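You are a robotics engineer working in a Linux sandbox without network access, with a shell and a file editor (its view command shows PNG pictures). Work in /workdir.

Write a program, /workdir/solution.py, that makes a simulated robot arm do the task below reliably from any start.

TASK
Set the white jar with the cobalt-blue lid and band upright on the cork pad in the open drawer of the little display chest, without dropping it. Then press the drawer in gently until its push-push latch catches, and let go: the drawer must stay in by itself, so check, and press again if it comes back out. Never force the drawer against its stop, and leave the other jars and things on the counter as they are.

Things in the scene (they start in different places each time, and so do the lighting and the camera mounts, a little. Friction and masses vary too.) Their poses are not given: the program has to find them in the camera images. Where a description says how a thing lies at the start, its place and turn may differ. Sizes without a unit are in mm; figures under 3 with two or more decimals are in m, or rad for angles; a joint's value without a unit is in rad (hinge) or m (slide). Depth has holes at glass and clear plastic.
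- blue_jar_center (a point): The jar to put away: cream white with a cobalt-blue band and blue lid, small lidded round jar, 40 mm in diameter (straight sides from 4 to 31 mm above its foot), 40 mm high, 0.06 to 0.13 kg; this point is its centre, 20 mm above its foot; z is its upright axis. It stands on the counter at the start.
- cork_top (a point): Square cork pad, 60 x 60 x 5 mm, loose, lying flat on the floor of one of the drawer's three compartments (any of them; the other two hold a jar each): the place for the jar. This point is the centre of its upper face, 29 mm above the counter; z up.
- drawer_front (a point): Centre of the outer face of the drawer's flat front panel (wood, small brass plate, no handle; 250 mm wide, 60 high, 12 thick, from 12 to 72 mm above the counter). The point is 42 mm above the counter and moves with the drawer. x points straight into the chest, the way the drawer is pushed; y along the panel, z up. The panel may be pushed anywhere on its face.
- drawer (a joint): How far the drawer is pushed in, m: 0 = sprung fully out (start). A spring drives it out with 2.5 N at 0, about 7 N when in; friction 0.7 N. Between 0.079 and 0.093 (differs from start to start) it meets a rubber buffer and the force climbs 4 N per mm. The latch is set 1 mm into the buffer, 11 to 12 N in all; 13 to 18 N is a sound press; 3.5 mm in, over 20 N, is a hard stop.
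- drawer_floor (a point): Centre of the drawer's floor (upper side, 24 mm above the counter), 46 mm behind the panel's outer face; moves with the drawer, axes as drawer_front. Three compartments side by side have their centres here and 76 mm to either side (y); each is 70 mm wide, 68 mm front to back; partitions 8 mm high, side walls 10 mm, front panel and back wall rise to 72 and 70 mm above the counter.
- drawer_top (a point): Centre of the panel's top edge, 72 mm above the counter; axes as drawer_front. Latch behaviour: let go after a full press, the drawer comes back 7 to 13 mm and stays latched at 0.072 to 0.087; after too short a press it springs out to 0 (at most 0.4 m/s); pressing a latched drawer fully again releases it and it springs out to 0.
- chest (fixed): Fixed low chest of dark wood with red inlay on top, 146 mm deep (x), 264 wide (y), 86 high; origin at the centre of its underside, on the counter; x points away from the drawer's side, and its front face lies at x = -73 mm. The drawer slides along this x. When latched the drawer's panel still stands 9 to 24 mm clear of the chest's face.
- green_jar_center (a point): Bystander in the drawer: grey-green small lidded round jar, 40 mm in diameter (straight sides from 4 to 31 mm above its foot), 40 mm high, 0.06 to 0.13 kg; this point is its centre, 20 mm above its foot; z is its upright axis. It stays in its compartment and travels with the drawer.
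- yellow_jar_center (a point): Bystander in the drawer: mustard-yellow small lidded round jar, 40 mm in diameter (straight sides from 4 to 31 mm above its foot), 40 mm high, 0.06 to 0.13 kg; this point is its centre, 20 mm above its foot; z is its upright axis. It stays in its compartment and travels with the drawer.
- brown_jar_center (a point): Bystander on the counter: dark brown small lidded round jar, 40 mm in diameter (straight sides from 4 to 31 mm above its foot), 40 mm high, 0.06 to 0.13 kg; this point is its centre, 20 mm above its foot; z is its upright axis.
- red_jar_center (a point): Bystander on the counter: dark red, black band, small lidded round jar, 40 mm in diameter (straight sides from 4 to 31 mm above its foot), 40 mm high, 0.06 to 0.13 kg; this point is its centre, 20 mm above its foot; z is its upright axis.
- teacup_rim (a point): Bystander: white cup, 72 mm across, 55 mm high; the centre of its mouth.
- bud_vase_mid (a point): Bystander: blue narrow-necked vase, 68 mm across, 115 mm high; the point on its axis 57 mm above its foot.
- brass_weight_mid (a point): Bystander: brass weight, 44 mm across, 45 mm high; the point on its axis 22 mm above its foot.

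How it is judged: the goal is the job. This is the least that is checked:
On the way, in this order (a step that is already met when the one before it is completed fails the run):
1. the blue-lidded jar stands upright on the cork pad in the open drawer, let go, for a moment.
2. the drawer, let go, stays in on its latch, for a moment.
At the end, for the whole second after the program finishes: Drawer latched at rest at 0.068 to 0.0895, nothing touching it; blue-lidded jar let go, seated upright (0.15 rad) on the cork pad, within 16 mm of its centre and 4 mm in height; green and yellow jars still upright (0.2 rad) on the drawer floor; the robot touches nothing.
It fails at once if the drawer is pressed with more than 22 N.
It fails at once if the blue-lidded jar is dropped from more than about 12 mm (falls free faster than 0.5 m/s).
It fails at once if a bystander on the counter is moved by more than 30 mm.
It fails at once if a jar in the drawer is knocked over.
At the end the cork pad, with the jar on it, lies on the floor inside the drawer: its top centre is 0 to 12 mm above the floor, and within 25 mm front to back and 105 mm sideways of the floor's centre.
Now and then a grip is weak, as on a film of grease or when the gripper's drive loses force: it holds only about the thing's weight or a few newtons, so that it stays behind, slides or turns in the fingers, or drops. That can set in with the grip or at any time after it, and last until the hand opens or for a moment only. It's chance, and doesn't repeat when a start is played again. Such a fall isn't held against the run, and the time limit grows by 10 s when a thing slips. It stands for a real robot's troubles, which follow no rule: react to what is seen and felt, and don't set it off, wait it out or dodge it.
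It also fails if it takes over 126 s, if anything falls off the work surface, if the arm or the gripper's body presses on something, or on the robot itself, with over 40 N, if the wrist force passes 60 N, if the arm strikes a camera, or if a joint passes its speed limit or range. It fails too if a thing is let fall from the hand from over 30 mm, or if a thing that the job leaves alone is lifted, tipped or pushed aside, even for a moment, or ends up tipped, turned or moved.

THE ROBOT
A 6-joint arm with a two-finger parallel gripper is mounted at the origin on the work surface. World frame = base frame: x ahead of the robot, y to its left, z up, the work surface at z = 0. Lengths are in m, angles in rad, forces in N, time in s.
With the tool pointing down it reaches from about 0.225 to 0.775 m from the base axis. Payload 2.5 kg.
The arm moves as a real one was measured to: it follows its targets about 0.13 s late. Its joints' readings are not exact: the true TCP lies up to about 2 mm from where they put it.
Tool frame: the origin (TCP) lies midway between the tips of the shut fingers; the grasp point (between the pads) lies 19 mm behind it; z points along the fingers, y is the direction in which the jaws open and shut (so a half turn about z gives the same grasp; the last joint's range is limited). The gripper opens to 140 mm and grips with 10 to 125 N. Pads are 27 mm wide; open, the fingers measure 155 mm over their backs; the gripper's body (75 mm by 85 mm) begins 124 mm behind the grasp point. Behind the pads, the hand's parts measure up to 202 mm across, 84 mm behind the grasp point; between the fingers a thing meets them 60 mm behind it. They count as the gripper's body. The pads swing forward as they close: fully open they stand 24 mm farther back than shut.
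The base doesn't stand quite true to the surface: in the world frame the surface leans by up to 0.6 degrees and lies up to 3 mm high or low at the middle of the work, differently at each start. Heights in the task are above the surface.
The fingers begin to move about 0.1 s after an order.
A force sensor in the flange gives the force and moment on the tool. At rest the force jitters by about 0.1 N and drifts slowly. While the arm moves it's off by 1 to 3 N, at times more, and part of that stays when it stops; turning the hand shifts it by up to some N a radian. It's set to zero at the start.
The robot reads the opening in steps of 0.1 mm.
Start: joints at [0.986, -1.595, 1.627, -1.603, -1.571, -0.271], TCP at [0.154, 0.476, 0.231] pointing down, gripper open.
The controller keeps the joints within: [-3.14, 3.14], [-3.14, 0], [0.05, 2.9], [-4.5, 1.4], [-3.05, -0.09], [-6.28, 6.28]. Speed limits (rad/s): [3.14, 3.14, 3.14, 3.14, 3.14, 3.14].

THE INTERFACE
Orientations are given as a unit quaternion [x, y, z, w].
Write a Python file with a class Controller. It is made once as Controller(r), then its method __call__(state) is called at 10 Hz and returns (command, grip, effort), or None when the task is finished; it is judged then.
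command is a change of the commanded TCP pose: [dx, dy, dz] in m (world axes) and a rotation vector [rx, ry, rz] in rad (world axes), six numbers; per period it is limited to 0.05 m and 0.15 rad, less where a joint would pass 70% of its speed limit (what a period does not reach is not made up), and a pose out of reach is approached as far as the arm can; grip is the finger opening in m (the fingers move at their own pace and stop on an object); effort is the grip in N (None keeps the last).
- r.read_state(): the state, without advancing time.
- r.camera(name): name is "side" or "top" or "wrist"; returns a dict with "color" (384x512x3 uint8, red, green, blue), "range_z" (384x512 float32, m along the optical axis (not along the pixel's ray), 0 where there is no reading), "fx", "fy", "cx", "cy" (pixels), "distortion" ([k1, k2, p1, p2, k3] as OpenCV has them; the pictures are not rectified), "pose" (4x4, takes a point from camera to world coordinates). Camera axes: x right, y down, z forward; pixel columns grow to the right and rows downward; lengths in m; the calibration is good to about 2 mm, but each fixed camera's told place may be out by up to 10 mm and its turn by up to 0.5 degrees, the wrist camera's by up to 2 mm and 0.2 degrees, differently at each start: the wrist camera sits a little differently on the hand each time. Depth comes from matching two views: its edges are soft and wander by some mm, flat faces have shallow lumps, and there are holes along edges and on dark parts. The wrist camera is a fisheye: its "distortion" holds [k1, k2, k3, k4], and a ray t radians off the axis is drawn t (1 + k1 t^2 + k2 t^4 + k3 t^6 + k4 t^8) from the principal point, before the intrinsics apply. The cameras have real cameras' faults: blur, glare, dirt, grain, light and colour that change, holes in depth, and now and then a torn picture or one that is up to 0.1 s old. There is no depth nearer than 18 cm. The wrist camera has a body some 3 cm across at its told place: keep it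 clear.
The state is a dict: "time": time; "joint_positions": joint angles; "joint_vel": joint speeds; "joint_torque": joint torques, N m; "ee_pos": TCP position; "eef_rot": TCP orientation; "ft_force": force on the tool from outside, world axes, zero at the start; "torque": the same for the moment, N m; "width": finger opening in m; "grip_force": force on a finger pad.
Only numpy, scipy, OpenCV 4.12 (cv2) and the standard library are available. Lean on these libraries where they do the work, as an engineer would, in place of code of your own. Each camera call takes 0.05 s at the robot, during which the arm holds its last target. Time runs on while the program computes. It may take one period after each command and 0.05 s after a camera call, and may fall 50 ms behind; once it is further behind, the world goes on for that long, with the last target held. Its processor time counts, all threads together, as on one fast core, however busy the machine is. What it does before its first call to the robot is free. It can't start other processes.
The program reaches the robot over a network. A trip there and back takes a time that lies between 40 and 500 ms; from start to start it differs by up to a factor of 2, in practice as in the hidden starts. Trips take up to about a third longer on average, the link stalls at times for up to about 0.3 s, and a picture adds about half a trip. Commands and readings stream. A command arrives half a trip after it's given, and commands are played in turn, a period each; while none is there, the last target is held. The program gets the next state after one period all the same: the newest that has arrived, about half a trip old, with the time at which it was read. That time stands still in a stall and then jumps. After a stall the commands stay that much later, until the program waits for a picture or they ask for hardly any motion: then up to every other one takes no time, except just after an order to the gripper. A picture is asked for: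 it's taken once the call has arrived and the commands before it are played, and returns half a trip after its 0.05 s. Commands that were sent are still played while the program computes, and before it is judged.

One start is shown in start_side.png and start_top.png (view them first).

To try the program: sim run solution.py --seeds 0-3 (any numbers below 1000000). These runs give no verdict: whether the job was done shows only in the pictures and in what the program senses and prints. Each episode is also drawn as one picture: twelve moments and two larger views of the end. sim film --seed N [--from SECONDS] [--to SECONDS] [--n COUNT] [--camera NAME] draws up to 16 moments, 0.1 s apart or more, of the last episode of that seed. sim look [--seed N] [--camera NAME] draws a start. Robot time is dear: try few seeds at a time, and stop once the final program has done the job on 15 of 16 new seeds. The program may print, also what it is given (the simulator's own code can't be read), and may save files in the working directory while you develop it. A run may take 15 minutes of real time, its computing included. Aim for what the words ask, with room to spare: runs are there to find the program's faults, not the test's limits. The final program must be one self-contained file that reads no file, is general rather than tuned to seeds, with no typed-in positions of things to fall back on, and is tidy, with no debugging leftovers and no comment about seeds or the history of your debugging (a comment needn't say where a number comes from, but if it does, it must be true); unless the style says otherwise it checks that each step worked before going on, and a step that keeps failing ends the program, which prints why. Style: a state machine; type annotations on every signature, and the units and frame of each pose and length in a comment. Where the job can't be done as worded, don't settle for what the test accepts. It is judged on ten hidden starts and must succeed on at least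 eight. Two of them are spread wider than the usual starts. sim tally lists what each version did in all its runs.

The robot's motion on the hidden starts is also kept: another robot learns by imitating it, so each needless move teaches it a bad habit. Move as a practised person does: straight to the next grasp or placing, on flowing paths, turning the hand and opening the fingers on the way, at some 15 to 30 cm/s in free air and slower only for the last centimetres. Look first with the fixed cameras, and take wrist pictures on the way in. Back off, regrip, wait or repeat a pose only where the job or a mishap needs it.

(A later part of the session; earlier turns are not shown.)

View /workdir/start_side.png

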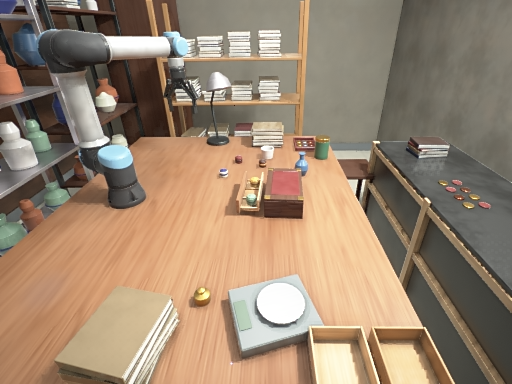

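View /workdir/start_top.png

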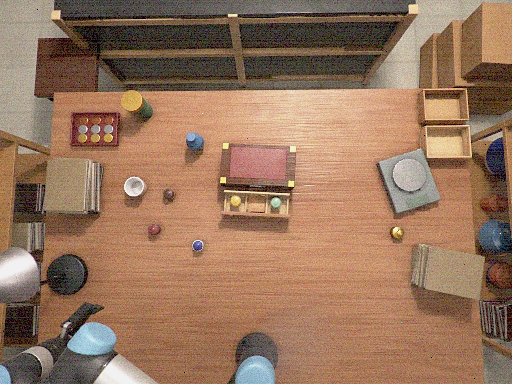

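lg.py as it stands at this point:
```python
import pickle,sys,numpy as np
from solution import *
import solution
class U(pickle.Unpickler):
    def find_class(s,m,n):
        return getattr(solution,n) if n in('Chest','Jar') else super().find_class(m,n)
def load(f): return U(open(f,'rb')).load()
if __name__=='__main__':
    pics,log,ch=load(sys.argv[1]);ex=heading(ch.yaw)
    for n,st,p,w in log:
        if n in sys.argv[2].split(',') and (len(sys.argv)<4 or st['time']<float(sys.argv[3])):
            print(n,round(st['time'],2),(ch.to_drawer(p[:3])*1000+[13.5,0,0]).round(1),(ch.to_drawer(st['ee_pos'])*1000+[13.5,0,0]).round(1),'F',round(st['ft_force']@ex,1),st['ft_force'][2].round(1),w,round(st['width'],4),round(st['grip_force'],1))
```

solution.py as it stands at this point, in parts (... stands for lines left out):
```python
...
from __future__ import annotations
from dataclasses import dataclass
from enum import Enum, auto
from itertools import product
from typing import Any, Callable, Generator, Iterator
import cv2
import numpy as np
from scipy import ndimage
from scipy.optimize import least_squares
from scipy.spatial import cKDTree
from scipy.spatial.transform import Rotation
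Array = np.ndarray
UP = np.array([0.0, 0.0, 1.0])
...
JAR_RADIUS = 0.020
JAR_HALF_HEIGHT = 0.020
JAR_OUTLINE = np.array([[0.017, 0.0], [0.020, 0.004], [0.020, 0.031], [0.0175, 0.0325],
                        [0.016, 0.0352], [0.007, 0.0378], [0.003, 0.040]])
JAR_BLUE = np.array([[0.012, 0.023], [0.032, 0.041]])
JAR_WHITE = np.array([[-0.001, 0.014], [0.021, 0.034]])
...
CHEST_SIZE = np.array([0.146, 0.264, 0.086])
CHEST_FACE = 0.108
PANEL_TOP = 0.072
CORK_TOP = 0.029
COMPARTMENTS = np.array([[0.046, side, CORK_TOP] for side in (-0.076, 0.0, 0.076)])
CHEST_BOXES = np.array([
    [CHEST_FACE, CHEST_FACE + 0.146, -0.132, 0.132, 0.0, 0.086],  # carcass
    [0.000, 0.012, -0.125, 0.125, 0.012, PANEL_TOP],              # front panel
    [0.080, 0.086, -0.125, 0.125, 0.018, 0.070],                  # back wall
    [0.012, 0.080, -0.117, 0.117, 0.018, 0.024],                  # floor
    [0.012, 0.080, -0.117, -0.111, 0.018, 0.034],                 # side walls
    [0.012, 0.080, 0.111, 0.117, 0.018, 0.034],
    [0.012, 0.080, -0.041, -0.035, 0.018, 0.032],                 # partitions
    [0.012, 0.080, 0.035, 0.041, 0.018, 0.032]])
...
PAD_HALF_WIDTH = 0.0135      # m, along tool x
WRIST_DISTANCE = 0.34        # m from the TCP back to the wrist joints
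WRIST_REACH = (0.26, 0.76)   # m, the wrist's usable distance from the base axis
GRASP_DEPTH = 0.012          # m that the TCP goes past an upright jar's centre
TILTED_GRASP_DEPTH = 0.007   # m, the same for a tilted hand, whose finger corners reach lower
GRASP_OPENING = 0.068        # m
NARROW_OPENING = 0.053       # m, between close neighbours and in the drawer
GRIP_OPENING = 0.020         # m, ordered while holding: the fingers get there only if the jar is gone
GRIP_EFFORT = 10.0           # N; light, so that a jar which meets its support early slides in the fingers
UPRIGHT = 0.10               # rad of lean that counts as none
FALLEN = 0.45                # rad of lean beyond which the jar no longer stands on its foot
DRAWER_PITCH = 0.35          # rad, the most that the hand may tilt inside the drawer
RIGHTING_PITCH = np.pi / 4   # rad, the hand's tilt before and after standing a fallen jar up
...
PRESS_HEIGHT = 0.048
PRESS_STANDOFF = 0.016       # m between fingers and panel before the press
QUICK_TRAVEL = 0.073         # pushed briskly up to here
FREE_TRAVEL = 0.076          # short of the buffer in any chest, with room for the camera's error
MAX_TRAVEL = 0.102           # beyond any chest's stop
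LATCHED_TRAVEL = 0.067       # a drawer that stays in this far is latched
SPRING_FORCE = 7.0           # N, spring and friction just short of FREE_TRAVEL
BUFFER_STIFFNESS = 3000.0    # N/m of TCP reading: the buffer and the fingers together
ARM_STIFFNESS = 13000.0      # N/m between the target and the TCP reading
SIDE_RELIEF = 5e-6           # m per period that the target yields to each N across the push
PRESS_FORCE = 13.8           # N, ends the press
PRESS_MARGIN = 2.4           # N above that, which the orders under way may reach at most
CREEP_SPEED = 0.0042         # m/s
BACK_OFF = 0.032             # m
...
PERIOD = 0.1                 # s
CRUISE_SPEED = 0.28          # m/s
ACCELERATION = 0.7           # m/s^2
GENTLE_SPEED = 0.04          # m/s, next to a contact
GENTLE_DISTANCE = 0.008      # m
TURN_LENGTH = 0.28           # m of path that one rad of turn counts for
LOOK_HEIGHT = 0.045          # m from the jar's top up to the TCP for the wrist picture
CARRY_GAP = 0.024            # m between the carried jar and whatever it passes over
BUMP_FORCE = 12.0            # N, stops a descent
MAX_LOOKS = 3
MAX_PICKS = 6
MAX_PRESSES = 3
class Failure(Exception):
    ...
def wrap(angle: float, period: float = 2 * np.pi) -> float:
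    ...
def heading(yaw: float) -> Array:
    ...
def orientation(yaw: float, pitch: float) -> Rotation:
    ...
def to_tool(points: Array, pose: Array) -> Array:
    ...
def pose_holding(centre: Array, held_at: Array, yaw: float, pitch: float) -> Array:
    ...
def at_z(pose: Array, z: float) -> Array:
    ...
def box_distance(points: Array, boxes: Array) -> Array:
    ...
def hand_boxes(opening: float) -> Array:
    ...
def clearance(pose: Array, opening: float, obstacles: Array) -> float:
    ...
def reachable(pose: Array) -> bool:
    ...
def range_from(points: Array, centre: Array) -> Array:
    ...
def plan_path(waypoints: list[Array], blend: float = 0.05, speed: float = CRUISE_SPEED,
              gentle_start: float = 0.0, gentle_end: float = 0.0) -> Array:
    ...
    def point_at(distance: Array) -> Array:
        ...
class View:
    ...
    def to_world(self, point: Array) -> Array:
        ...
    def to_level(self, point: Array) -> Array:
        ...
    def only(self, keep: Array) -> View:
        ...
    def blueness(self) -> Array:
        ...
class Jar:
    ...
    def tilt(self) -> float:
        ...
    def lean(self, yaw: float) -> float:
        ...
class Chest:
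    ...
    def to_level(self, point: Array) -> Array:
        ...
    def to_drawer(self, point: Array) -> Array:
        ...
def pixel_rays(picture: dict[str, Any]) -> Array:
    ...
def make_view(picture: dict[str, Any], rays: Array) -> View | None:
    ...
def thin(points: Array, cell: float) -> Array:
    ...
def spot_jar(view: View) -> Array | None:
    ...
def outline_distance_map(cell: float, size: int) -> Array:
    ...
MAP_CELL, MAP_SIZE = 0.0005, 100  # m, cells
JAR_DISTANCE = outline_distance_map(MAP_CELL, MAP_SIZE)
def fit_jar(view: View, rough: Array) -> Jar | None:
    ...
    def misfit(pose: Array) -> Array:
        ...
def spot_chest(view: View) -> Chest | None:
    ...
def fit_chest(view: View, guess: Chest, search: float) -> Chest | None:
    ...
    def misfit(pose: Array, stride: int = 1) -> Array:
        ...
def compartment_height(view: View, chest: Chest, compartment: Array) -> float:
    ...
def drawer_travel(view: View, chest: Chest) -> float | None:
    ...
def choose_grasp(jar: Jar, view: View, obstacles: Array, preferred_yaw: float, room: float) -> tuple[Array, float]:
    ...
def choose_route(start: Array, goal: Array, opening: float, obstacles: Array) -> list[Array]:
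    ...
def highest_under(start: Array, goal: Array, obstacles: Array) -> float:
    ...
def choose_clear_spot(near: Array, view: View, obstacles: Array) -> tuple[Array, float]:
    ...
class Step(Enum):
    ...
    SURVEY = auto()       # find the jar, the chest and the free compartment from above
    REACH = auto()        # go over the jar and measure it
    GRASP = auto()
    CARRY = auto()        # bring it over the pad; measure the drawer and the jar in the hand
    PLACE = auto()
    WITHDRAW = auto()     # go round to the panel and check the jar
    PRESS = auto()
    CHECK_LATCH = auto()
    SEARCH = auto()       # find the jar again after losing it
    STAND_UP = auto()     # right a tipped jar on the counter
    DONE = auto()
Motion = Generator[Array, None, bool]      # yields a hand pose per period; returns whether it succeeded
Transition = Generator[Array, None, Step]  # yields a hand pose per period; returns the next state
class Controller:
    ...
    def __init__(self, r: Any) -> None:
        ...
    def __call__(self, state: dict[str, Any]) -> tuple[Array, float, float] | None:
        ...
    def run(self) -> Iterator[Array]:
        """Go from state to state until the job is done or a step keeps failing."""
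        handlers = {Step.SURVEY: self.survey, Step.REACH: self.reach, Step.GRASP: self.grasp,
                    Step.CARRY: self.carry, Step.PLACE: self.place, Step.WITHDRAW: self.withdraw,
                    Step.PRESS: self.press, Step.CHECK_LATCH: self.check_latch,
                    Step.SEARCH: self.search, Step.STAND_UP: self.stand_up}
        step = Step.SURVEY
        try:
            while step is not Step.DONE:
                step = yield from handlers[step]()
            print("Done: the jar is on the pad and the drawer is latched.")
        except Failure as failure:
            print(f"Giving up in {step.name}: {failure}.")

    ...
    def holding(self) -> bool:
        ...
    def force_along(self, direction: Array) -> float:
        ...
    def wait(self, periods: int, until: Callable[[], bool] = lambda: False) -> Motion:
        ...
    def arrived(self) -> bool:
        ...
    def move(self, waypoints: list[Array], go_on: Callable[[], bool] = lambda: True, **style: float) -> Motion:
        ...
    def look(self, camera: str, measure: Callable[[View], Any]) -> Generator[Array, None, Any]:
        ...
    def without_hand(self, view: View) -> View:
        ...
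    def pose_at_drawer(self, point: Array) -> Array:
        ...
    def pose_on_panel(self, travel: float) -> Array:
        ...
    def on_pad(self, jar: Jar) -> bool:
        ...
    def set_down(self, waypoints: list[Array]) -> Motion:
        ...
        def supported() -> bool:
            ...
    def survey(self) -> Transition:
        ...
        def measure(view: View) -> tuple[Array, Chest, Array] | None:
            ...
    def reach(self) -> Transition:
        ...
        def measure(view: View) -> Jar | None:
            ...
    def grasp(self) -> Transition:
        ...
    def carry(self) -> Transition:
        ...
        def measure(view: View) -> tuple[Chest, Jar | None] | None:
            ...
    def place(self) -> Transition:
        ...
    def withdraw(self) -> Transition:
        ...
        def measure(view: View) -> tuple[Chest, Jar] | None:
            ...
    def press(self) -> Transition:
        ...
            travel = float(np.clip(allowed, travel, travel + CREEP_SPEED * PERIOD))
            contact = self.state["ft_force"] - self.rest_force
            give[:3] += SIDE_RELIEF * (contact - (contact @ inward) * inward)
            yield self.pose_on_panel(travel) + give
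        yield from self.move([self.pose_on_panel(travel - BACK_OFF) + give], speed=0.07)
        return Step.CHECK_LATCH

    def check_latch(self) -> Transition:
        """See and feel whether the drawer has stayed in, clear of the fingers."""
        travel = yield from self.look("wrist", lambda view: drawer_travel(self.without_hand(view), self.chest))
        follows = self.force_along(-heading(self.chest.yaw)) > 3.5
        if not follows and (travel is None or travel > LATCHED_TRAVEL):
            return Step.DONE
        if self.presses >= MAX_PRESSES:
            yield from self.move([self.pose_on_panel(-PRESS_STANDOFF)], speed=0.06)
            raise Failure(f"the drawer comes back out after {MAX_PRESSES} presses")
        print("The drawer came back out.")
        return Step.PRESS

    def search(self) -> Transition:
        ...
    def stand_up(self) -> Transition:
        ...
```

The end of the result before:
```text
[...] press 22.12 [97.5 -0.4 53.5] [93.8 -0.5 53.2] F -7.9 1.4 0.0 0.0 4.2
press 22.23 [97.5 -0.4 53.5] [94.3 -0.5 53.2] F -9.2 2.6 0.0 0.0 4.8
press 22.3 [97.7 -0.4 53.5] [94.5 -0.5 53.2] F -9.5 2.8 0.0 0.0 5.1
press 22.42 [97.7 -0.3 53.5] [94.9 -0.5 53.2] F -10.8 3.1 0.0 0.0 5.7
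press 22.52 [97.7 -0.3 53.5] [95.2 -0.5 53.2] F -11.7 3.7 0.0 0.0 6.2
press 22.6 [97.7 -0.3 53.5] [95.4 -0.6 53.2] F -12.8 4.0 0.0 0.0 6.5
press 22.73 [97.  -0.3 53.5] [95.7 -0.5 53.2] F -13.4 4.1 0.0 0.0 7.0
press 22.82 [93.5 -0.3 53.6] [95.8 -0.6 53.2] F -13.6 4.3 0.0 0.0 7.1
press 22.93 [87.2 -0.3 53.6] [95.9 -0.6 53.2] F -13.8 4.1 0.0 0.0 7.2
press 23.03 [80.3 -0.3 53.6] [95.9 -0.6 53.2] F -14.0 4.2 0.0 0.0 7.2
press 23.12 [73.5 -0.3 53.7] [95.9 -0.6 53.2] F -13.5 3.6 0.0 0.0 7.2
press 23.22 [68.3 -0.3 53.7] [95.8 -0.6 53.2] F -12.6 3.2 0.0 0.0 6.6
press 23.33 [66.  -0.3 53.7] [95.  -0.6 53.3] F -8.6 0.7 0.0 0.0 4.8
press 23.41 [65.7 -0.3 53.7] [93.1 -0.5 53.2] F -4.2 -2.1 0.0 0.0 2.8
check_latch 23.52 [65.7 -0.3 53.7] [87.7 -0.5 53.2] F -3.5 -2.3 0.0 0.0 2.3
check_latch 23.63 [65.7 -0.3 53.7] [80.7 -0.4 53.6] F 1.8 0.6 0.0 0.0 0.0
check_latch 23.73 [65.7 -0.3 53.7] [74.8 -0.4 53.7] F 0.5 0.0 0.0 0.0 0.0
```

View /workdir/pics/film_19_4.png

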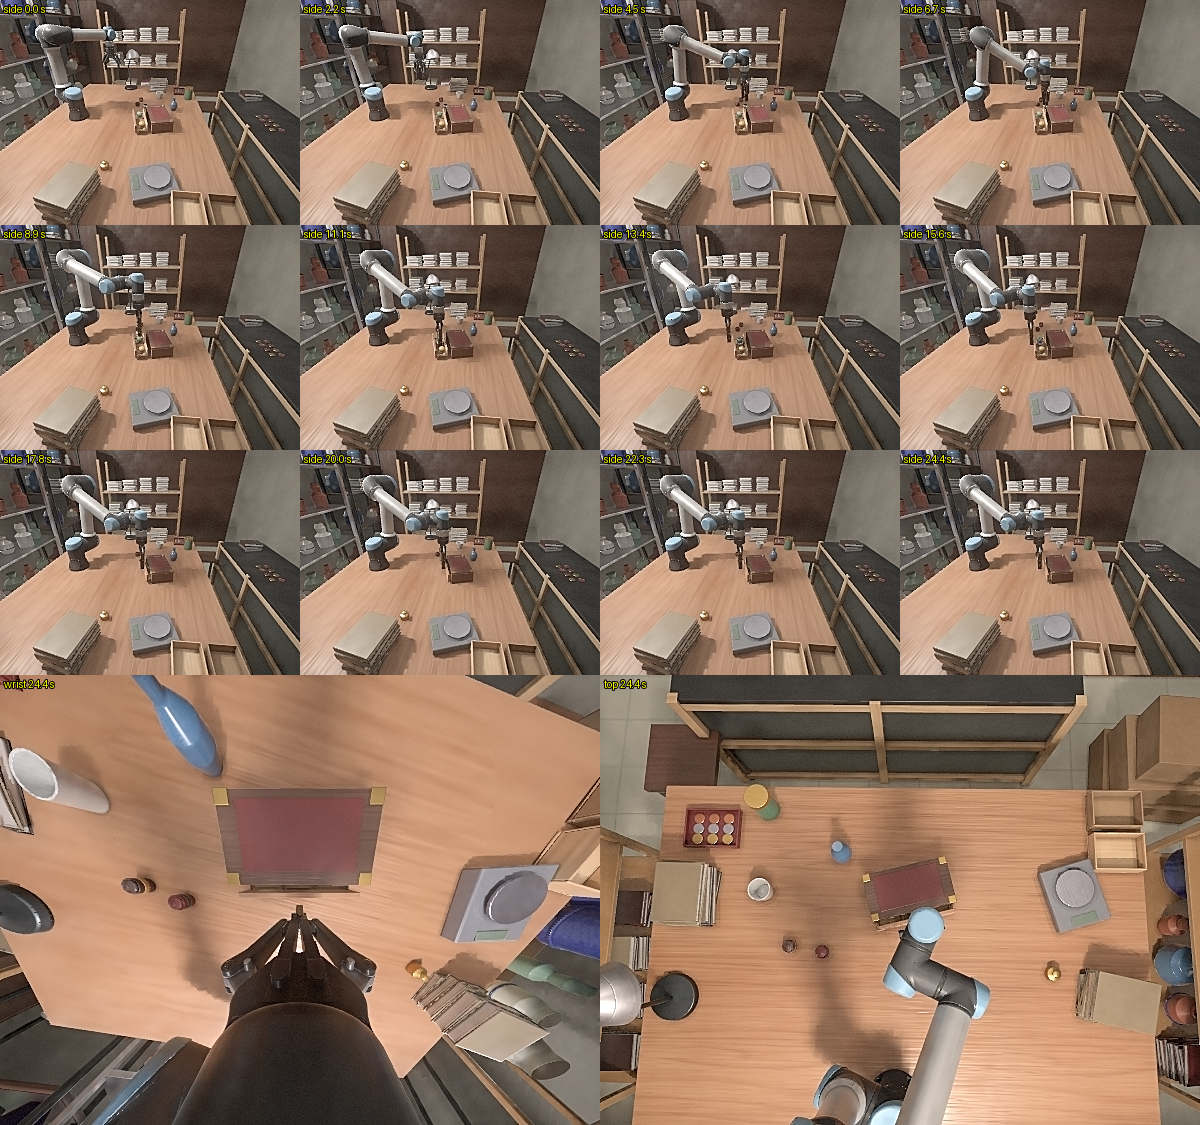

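```bash
cd /workdir; sed -i 's/heading(self.chest.yaw)) > 3.5/heading(self.chest.yaw)) > 3.0/' solution.py; cat > t5.py <<'E'
def _hook(s,out):
    global PRESS_FORCE,PRESS_MARGIN
    if s.presses==0: PRESS_FORCE,PRESS_MARGIN=(8.7,0.5) if SHORT else (13.8,2.4)
    if s.name=='check_latch': PRESS_FORCE,PRESS_MARGIN=13.8,2.4
    if s.name=='carry' and s.picks==1 and K<=s.k<K+3: return out[0],0.046,out[2]
    return out
Controller.hook=_hook
E
(cat solution.py devtail.py t4.py; echo "K=2;SHORT=True"; cat t5.py) > dev.py; sim run dev.py --seeds 7
(cat solution.py devtail.py t4.py; echo "K=11;SHORT=False"; cat t5.py) > dev.py; sim run dev.py --seeds 8-10
```

```text
seed 7: ran (46.22 s, 0.64 s of it while the program computed)
  peaks (forces smoothed over 0.04 s; joint_speed as a share of its limit): {'wrist_N': 17.28, 'joint_speed': 0.24}
  printed:
    0.0 survey -> REACH 
    0.6 reach -> GRASP [0.4184 0.1548 0.0198] [-0.01 -0.01  1.  ] yaw 0.27
    4.2 grasp -> CARRY held [  0.   0. -12.] pitch 0.00 w 0.0389 f 12.0
    The jar slipped out of the fingers.
    6.2 carry -> SEARCH held [  0.   0. -12.] pitch 0.00 w 0.0200 f 0.0
    7.6 search -> REACH 
    9.4 reach -> GRASP [0.4184 0.1559 0.0197] [-0.01 -0.02  1.  ] yaw -0.16
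    11.9 grasp -> CARRY held [  0.   0. -12.] pitch 0.00 w 0.0392 f 11.1
    13.9 carry -> PLACE held [ -0.6  -0.4 -11.7] pitch 0.00 w 0.0392 f 10.9
    17.0 place -> WITHDRAW 
       pad error [-0.1  0.  -0.3] [-0.01 -0.    1.  ]
    19.1 withdraw -> PRESS 
    21.8 press -> CHECK_LATCH 
       travel 0.051682953224342944
    The drawer came back out.
    36.4 check_latch -> PRESS 
    37.5 press -> CHECK_LATCH 
       travel 0.07899115821091904
    43.4 check_latch -> DONE 
    Done: the jar is on the pad and the drawer is latched.
    /workdir/data/run_642901681.pkl
seed 7 drawn, picture: /workdir/pics/film_20_7.png
1 run
seed 8: ran (30.97 s, 0.56 s of it while the program computed)
  peaks (forces smoothed over 0.04 s; joint_speed as a share of its limit): {'wrist_N': 15.8, 'joint_speed': 0.26}
  printed:
    0.0 survey -> REACH 
    0.5 reach -> GRASP [0.4961 0.2454 0.0196] [-0.01 -0.01  1.  ] yaw 0.50
    3.8 grasp -> CARRY held [  0.   0. -12.] pitch 0.00 w 0.0389 f 12.8
    The jar slipped out of the fingers.
    5.8 carry -> SEARCH held [  0.   0. -12.] pitch 0.00 w 0.0200 f 0.0
    6.9 search -> REACH 
    8.4 reach -> GRASP [0.4958 0.2461 0.0197] [-0.02  0.01  1.  ] yaw 0.17
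    10.3 grasp -> CARRY held [  0.   0. -12.] pitch 0.00 w 0.0392 f 11.0
    12.2 carry -> PLACE held [ -0.4  -0.7 -12. ] pitch 0.00 w 0.0392 f 10.8
    15.7 place -> WITHDRAW 
       pad error [ 0.  -0.4 -0.3] [0.01 0.01 1.  ]
    17.6 withdraw -> PRESS 
    19.9 press -> CHECK_LATCH 
       travel 0.08652835908166114
    28.7 check_latch -> DONE 
    Done: the jar is on the pad and the drawer is latched.
    /workdir/data/run_405304614.pkl
seed 9: ran (34.79 s, 0.62 s of it while the program computed)
  peaks (forces smoothed over 0.04 s; joint_speed as a share of its limit): {'wrist_N': 15.3, 'joint_speed': 0.2}
  printed:
    0.0 survey -> REACH 
    0.6 reach -> GRASP [0.5364 0.3189 0.0199] [ 0.03 -0.05  1.  ] yaw 0.08
    4.3 grasp -> CARRY held [  0.   0. -12.] pitch 0.00 w 0.0390 f 11.6
    The jar slipped out of the fingers.
    6.4 carry -> SEARCH held [  0.   0. -12.] pitch 0.00 w 0.0200 f 0.0
    8.7 search -> REACH 
    10.4 reach -> GRASP [0.5008 0.1944 0.0198] [0.01 0.   1.  ] yaw 0.17
    13.2 grasp -> CARRY held [  0.   0. -12.] pitch 0.00 w 0.0393 f 11.1
    15.2 carry -> PLACE held [ -0.5   0.8 -11.6] pitch 0.00 w 0.0393 f 11.0
    18.7 place -> WITHDRAW 
       pad error [ 0.4  0.1 -0.4] [-0.   -0.02  1.  ]
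    21.0 withdraw -> PRESS 
    23.7 press -> CHECK_LATCH 
       travel 0.08521964575170991
    32.2 check_latch -> DONE 
    Done: the jar is on the pad and the drawer is latched.
    /workdir/data/run_728360535.pkl
seed 10: ran (51.34 s, 0.86 s of it while the program computed)
  peaks (forces smoothed over 0.04 s; joint_speed as a share of its limit): {'wrist_N': 15.74, 'joint_speed': 0.31}
  printed:
    0.0 survey -> REACH 
    0.6 reach -> GRASP [0.5618 0.3039 0.0198] [-0.02  0.03  1.  ] yaw 0.23
    4.4 grasp -> CARRY held [  0.   0. -12.] pitch 0.00 w 0.0393 f 11.4
    The jar slipped out of the fingers.
    6.5 carry -> SEARCH held [  0.   0. -12.] pitch 0.00 w 0.0200 f 0.0
    8.8 search -> REACH 
    10.7 reach -> GRASP [0.5518 0.1227 0.0195] [-0.01 -1.    0.01] yaw -0.22
    13.4 grasp -> STAND_UP held [ 0.  0. -7.] pitch 0.77 w 0.0387 f 14.8
    17.1 stand_up -> SEARCH 
    24.5 search -> REACH 
    27.6 reach -> GRASP [0.4554 0.206  0.0198] [-0.03 -0.01  1.  ] yaw -0.22
    30.7 grasp -> CARRY held [  0.   0. -12.] pitch 0.77 w 0.0393 f 11.1
    32.7 carry -> PLACE held [ -0.3  -1.5 -12.2] pitch 0.00 w 0.0393 f 11.0
    36.1 place -> WITHDRAW 
       pad error [ 0.8 -0.2 -0.2] [-0.01  0.    1.  ]
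    38.1 withdraw -> PRESS 
    40.7 press -> CHECK_LATCH 
       travel 0.08224687762108741
    48.7 check_latch -> DONE 
    Done: the jar is on the pad and the drawer is latched.
    /workdir/data/run_608974902.pkl
seed 8 drawn, picture: /workdir/pics/film_23_8.png
seed 9 drawn, picture: /workdir/pics/film_23_9.png
seed 10 drawn, picture: /workdir/pics/film_23_10.png
3 run
```

```bash
cd /workdir; sim film --seed 10 --from 12 --to 28 --n 16 --camera side; cat > t6.py <<'E'
def _hook(s,out):
    if s.name=='carry' and s.picks==1:
        d=np.linalg.norm(s.target[:2]-s.chest.to_level(s.compartment)[:2])
        if d<D and s.state['width']>.03: s.cnt=getattr(s,'cnt',0)+1
        if 0<getattr(s,'cnt',0)<4: return out[0],0.044,out[2]
    if s.name=='press': return None
    return out
Controller.hook=_hook
E
(cat solution.py devtail.py t4.py; echo "D=.025"; cat t6.py) > dev.py; sim run dev.py --seeds 11-13
(cat solution.py devtail.py t4.py; echo "D=.2"; cat t6.py) > dev.py; sim run dev.py --seeds 14-16; ls -t pics/part* | head -1
```

```text
picture: /workdir/pics/part_2_10.png
seed 11: ran (23.24 s, 0.73 s of it while the program computed)
  peaks (forces smoothed over 0.04 s; joint_speed as a share of its limit): {'wrist_N': 6.05, 'joint_speed': 0.18}
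  printed:
    0.0 survey -> REACH 
    0.5 reach -> GRASP [0.4989 0.3397 0.0199] [0.01 0.01 1.  ] yaw 0.39
    3.9 grasp -> CARRY held [  0.   0. -12.] pitch 0.00 w 0.0390 f 12.1
    The jar slipped out of the fingers.
    5.9 carry -> SEARCH held [  0.   0. -12.] pitch 0.00 w 0.0200 f 0.0
    9.7 search -> REACH 
    11.5 reach -> GRASP [ 0.4726 -0.127   0.0489] [0.01 0.   1.  ] yaw -0.28
    13.1 grasp -> CARRY held [  0.   0. -12.] pitch 0.00 w 0.0393 f 11.6
    15.2 carry -> PLACE held [ -0.4   0.8 -11.8] pitch 0.00 w 0.0393 f 11.4
    17.1 place -> WITHDRAW 
       pad error [ 0.4 -0.3 -0.2] [-0.  0.  1.]
    19.2 withdraw -> PRESS 
    /workdir/data/run_197914242.pkl
seed 12: ran (16.16 s, 0.55 s of it while the program computed)
  peaks (forces smoothed over 0.04 s; joint_speed as a share of its limit): {'wrist_N': 2.81, 'joint_speed': 0.18}
  printed:
    0.0 survey -> REACH 
    0.4 reach -> GRASP [0.4322 0.4457 0.0199] [0.01 0.   1.  ] yaw 0.24
    3.6 grasp -> CARRY held [  0.   0. -12.] pitch 0.00 w 0.0389 f 12.4
    The jar slipped out of the fingers.
    5.5 carry -> SEARCH held [  0.   0. -12.] pitch 0.00 w 0.0200 f 0.0
    9.5 search -> REACH 
    11.1 reach -> WITHDRAW [ 0.505  -0.1277  0.0489] [0.01 0.01 1.  ] yaw -0.19
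       pad error [-6.  -0.6 -0.1] [0.   0.01 1.  ]
    12.4 withdraw -> PRESS 
    /workdir/data/run_679076110.pkl
seed 13: ran (16.22 s, 0.47 s of it while the program computed)
  peaks (forces smoothed over 0.04 s; joint_speed as a share of its limit): {'wrist_N': 2.63, 'joint_speed': 0.18}
  printed:
    0.0 survey -> REACH 
    0.5 reach -> GRASP [0.4418 0.3181 0.0197] [-0.01 -0.01  1.  ] yaw 0.49
    3.7 grasp -> CARRY held [  0.   0. -12.] pitch 0.00 w 0.0392 f 11.3
    The jar slipped out of the fingers.
    5.6 carry -> SEARCH held [  0.   0. -12.] pitch 0.00 w 0.0200 f 0.0
    9.5 search -> REACH 
    11.0 reach -> WITHDRAW [ 0.5516 -0.1761  0.0485] [0.   0.01 1.  ] yaw -0.14
       pad error [-2.7  5.8 -0.5] [-0.   -0.01  1.  ]
    12.4 withdraw -> PRESS 
    /workdir/data/run_54278579.pkl
seed 11 drawn, picture: /workdir/pics/film_26_11.png
seed 12 drawn, picture: /workdir/pics/film_26_12.png
seed 13 drawn, picture: /workdir/pics/film_26_13.png
3 run
seed 14: ran (21.8 s, 0.79 s of it while the program computed)
  peaks (forces smoothed over 0.04 s; joint_speed as a share of its limit): {'wrist_N': 7.61, 'joint_speed': 0.2}
  printed:
    0.0 survey -> REACH 
    0.4 reach -> GRASP [0.4605 0.1858 0.0198] [ 0. -0.  1.] yaw 0.52
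    3.8 grasp -> CARRY held [  0.   0. -12.] pitch 0.00 w 0.0389 f 12.5
    The jar slipped out of the fingers.
    5.8 carry -> SEARCH held [  0.   0. -12.] pitch 0.00 w 0.0200 f 0.0
    7.4 search -> REACH 
    9.0 reach -> GRASP [0.45   0.1711 0.0197] [-0.01  0.    1.  ] yaw 0.21
    11.2 grasp -> CARRY held [  0.   0. -12.] pitch 0.00 w 0.0390 f 11.5
    13.2 carry -> PLACE held [ -0.6   0.3 -12.1] pitch 0.00 w 0.0390 f 11.3
    15.8 place -> WITHDRAW 
       pad error [-0.3 -0.2 -0.1] [-0.01  0.    1.  ]
    17.7 withdraw -> PRESS 
    /workdir/data/run_327612095.pkl
seed 15: ran (36.53 s, 1.01 s of it while the program computed)
  peaks (forces smoothed over 0.04 s; joint_speed as a share of its limit): {'wrist_N': 6.18, 'joint_speed': 0.42}
  printed:
    0.0 survey -> REACH 
    0.4 reach -> GRASP [0.4671 0.1946 0.0198] [ 0.01 -0.01  1.  ] yaw 0.09
    4.0 grasp -> CARRY held [ -0.   0. -12.] pitch 0.00 w 0.0390 f 12.0
    The jar slipped out of the fingers.
    6.0 carry -> SEARCH held [ -0.   0. -12.] pitch 0.00 w 0.0200 f 0.0
    7.9 search -> REACH 
    9.4 reach -> GRASP [0.465  0.1823 0.0197] [-0.37  0.93 -0.  ] yaw -0.26
    11.8 grasp -> STAND_UP held [ 0. -0. -7.] pitch -0.79 w 0.0386 f 14.8
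    15.0 stand_up -> SEARCH 
    20.4 search -> REACH 
    23.2 reach -> GRASP [0.3726 0.2373 0.02  ] [ 0.02 -0.01  1.  ] yaw -0.26
    25.7 grasp -> CARRY held [  0.   0. -12.] pitch -0.79 w 0.0393 f 11.4
    27.6 carry -> PLACE held [ -0.4  -1.9 -11.8] pitch 0.00 w 0.0392 f 11.0
    30.6 place -> WITHDRAW 
       pad error [ 0.1  0.2 -0.2] [ 0. -0.  1.]
    32.5 withdraw -> PRESS 
    /workdir/data/run_689803022.pkl
seed 16: ran (25.25 s, 0.79 s of it while the program computed)
  peaks (forces smoothed over 0.04 s; joint_speed as a share of its limit): {'wrist_N': 5.05, 'joint_speed': 0.2}
  printed:
    0.0 survey -> REACH 
    0.6 reach -> GRASP [0.4871 0.267  0.0199] [ 0.03 -0.01  1.  ] yaw 0.32
    4.2 grasp -> CARRY held [  0.   0. -12.] pitch 0.00 w 0.0392 f 10.9
    The jar slipped out of the fingers.
    6.2 carry -> SEARCH held [  0.   0. -12.] pitch 0.00 w 0.0200 f 0.0
    9.8 search -> REACH 
    11.6 reach -> GRASP [0.4713 0.0299 0.0198] [ 0.02 -0.02  1.  ] yaw -0.09
    14.0 grasp -> CARRY held [  0.   0. -12.] pitch 0.00 w 0.0393 f 11.0
    16.2 carry -> PLACE held [ -0.6  -0.5 -11.8] pitch 0.00 w 0.0393 f 10.8
    18.9 place -> WITHDRAW 
       pad error [ 0.7 -0.3 -0.2] [ 0.01 -0.    1.  ]
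    21.0 withdraw -> PRESS 
    /workdir/data/run_593058746.pkl
seed 14 drawn, picture: /workdir/pics/film_29_14.png
seed 15 drawn, picture: /workdir/pics/film_29_15.png
seed 16 drawn, picture: /workdir/pics/film_29_16.png
3 run
pics/part_2_10.png
```

View /workdir/pics/part_2_10.png

```bash
cd /workdir; cat > v2.py <<'E'
from lg import *
rows=[]
for f in ['608974902','689803022']:
    pics,log,ch=load(f'data/run_{f}.pkl');row=[]
    for n,c,st in pics[2:4]:
        v=make_view(c,pixel_rays(c));row.append(cv2.resize(c['color'][90:290,130:380,::-1],None,fx=3,fy=3,interpolation=cv2.INTER_CUBIC))
        v=v.only(v.points[:,2]<.05);s=spot_jar(v);j=fit_jar(v,s);print(s,j)
        m=np.linalg.norm(v.points-s,axis=1)<.03;print('blue n',(v.blueness()[m]>.15).sum(),np.percentile(v.blueness()[m],[80,90,97]).round(2))
        if j:
            h=(v.points[m]-j.centre)@j.axis+.02
            print([(k,round(float(np.median(v.blueness()[m][abs(h-k/1000)<.001])),2)) for k in range(2,40,2) if (abs(h-k/1000)<.001).any()])
    rows.append(np.hstack(row))
cv2.imwrite('m.png',np.vstack(rows))
E
python3 v2.py
```

View /workdir/m.png

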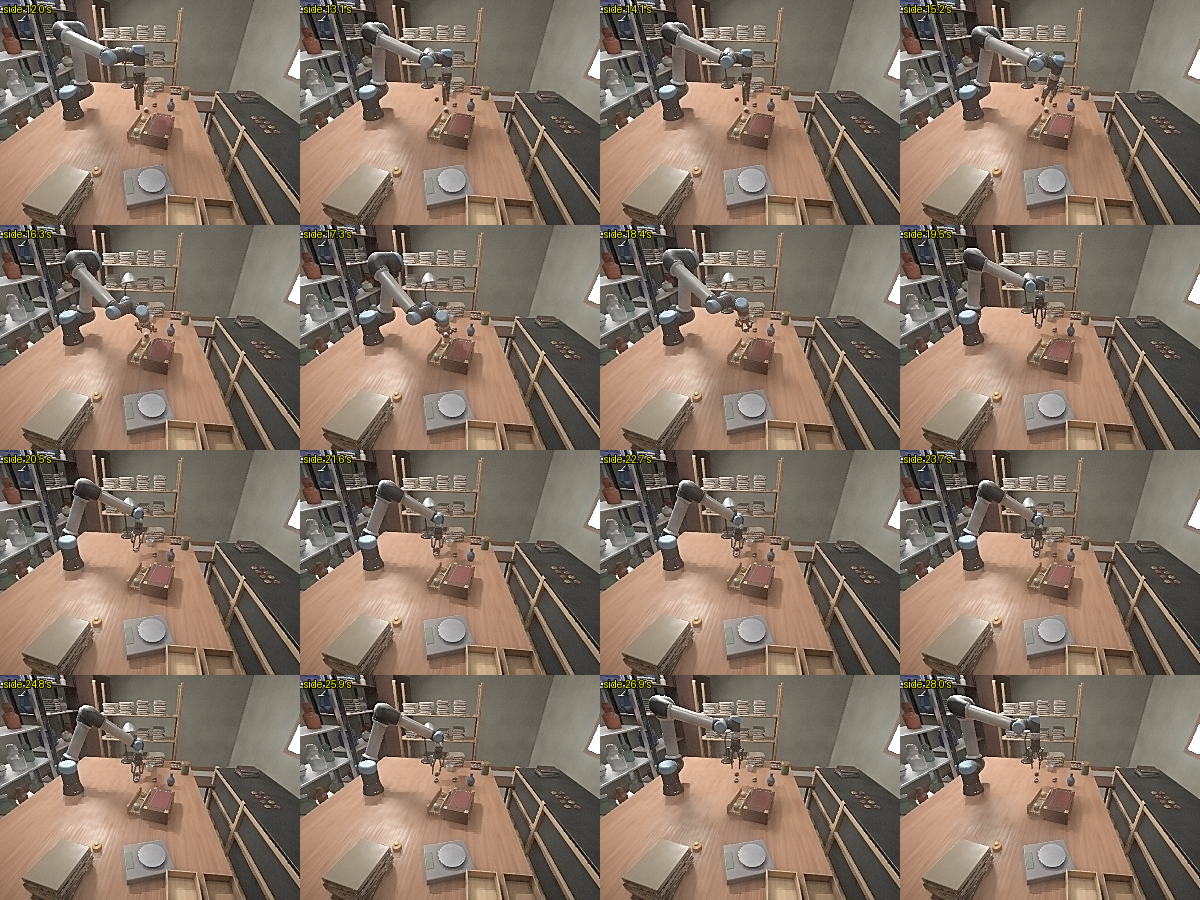

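```text
[0.55235056 0.11228778 0.02051241] Jar(centre=array([0.55115337, 0.12214415, 0.01973425]), axis=array([-0.01275324, -0.99972875, -0.0194878 ]))
blue n 39 [0.16 0.23 0.29]
[(6, 0.0), (8, 0.0), (10, 0.0), (12, 0.0), (14, 0.0), (16, 0.16), (18, 0.15), (20, 0.11), (22, 0.0), (24, 0.0), (26, 0.0), (28, 0.0), (30, -0.03), (32, 0.08), (34, 0.23), (36, 0.02), (38, 0.1)]
[0.55456506 0.12202786 0.02149247] Jar(centre=array([0.55179397, 0.12274343, 0.01952652]), axis=array([-0.0062344 , -0.99990686,  0.01214077]))
blue n 61 [0.2  0.3  0.38]
[(2, 0.0), (4, 0.0), (6, 0.0), (8, 0.0), (10, 0.0), (12, 0.0), (14, 0.16), (16, 0.31), (18, 0.35), (20, 0.27), (22, 0.0), (24, 0.0), (26, 0.0), (28, 0.0), (30, -0.0), (32, 0.1), (34, 0.2), (36, -0.06), (38, -0.2)]
[0.7065416  0.17396558 0.02913896] Jar(centre=array([0.71408966, 0.18878677, 0.04328188]), axis=array([-0.45434469, -0.85093479,  0.26359228]))
blue n 63 [0.34 0.34 0.35]
[(28, 0.3), (30, 0.26), (32, 0.3), (34, 0.3), (36, 0.32), (38, 0.34)]
[0.47113116 0.18280767 0.02156233] Jar(centre=array([0.46495845, 0.18225013, 0.01970437]), axis=array([-0.36824294,  0.92972611, -0.0025508 ]))
blue n 58 [0.23 0.38 0.45]
[(2, 0.0), (4, 0.0), (6, 0.0), (8, 0.0), (10, 0.0), (12, 0.0), (14, 0.16), (16, 0.4), (18, 0.41), (20, 0.35), (22, 0.07), (24, 0.0), (26, 0.0), (28, 0.0), (30, 0.0), (32, 0.08), (34, 0.18)]
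```

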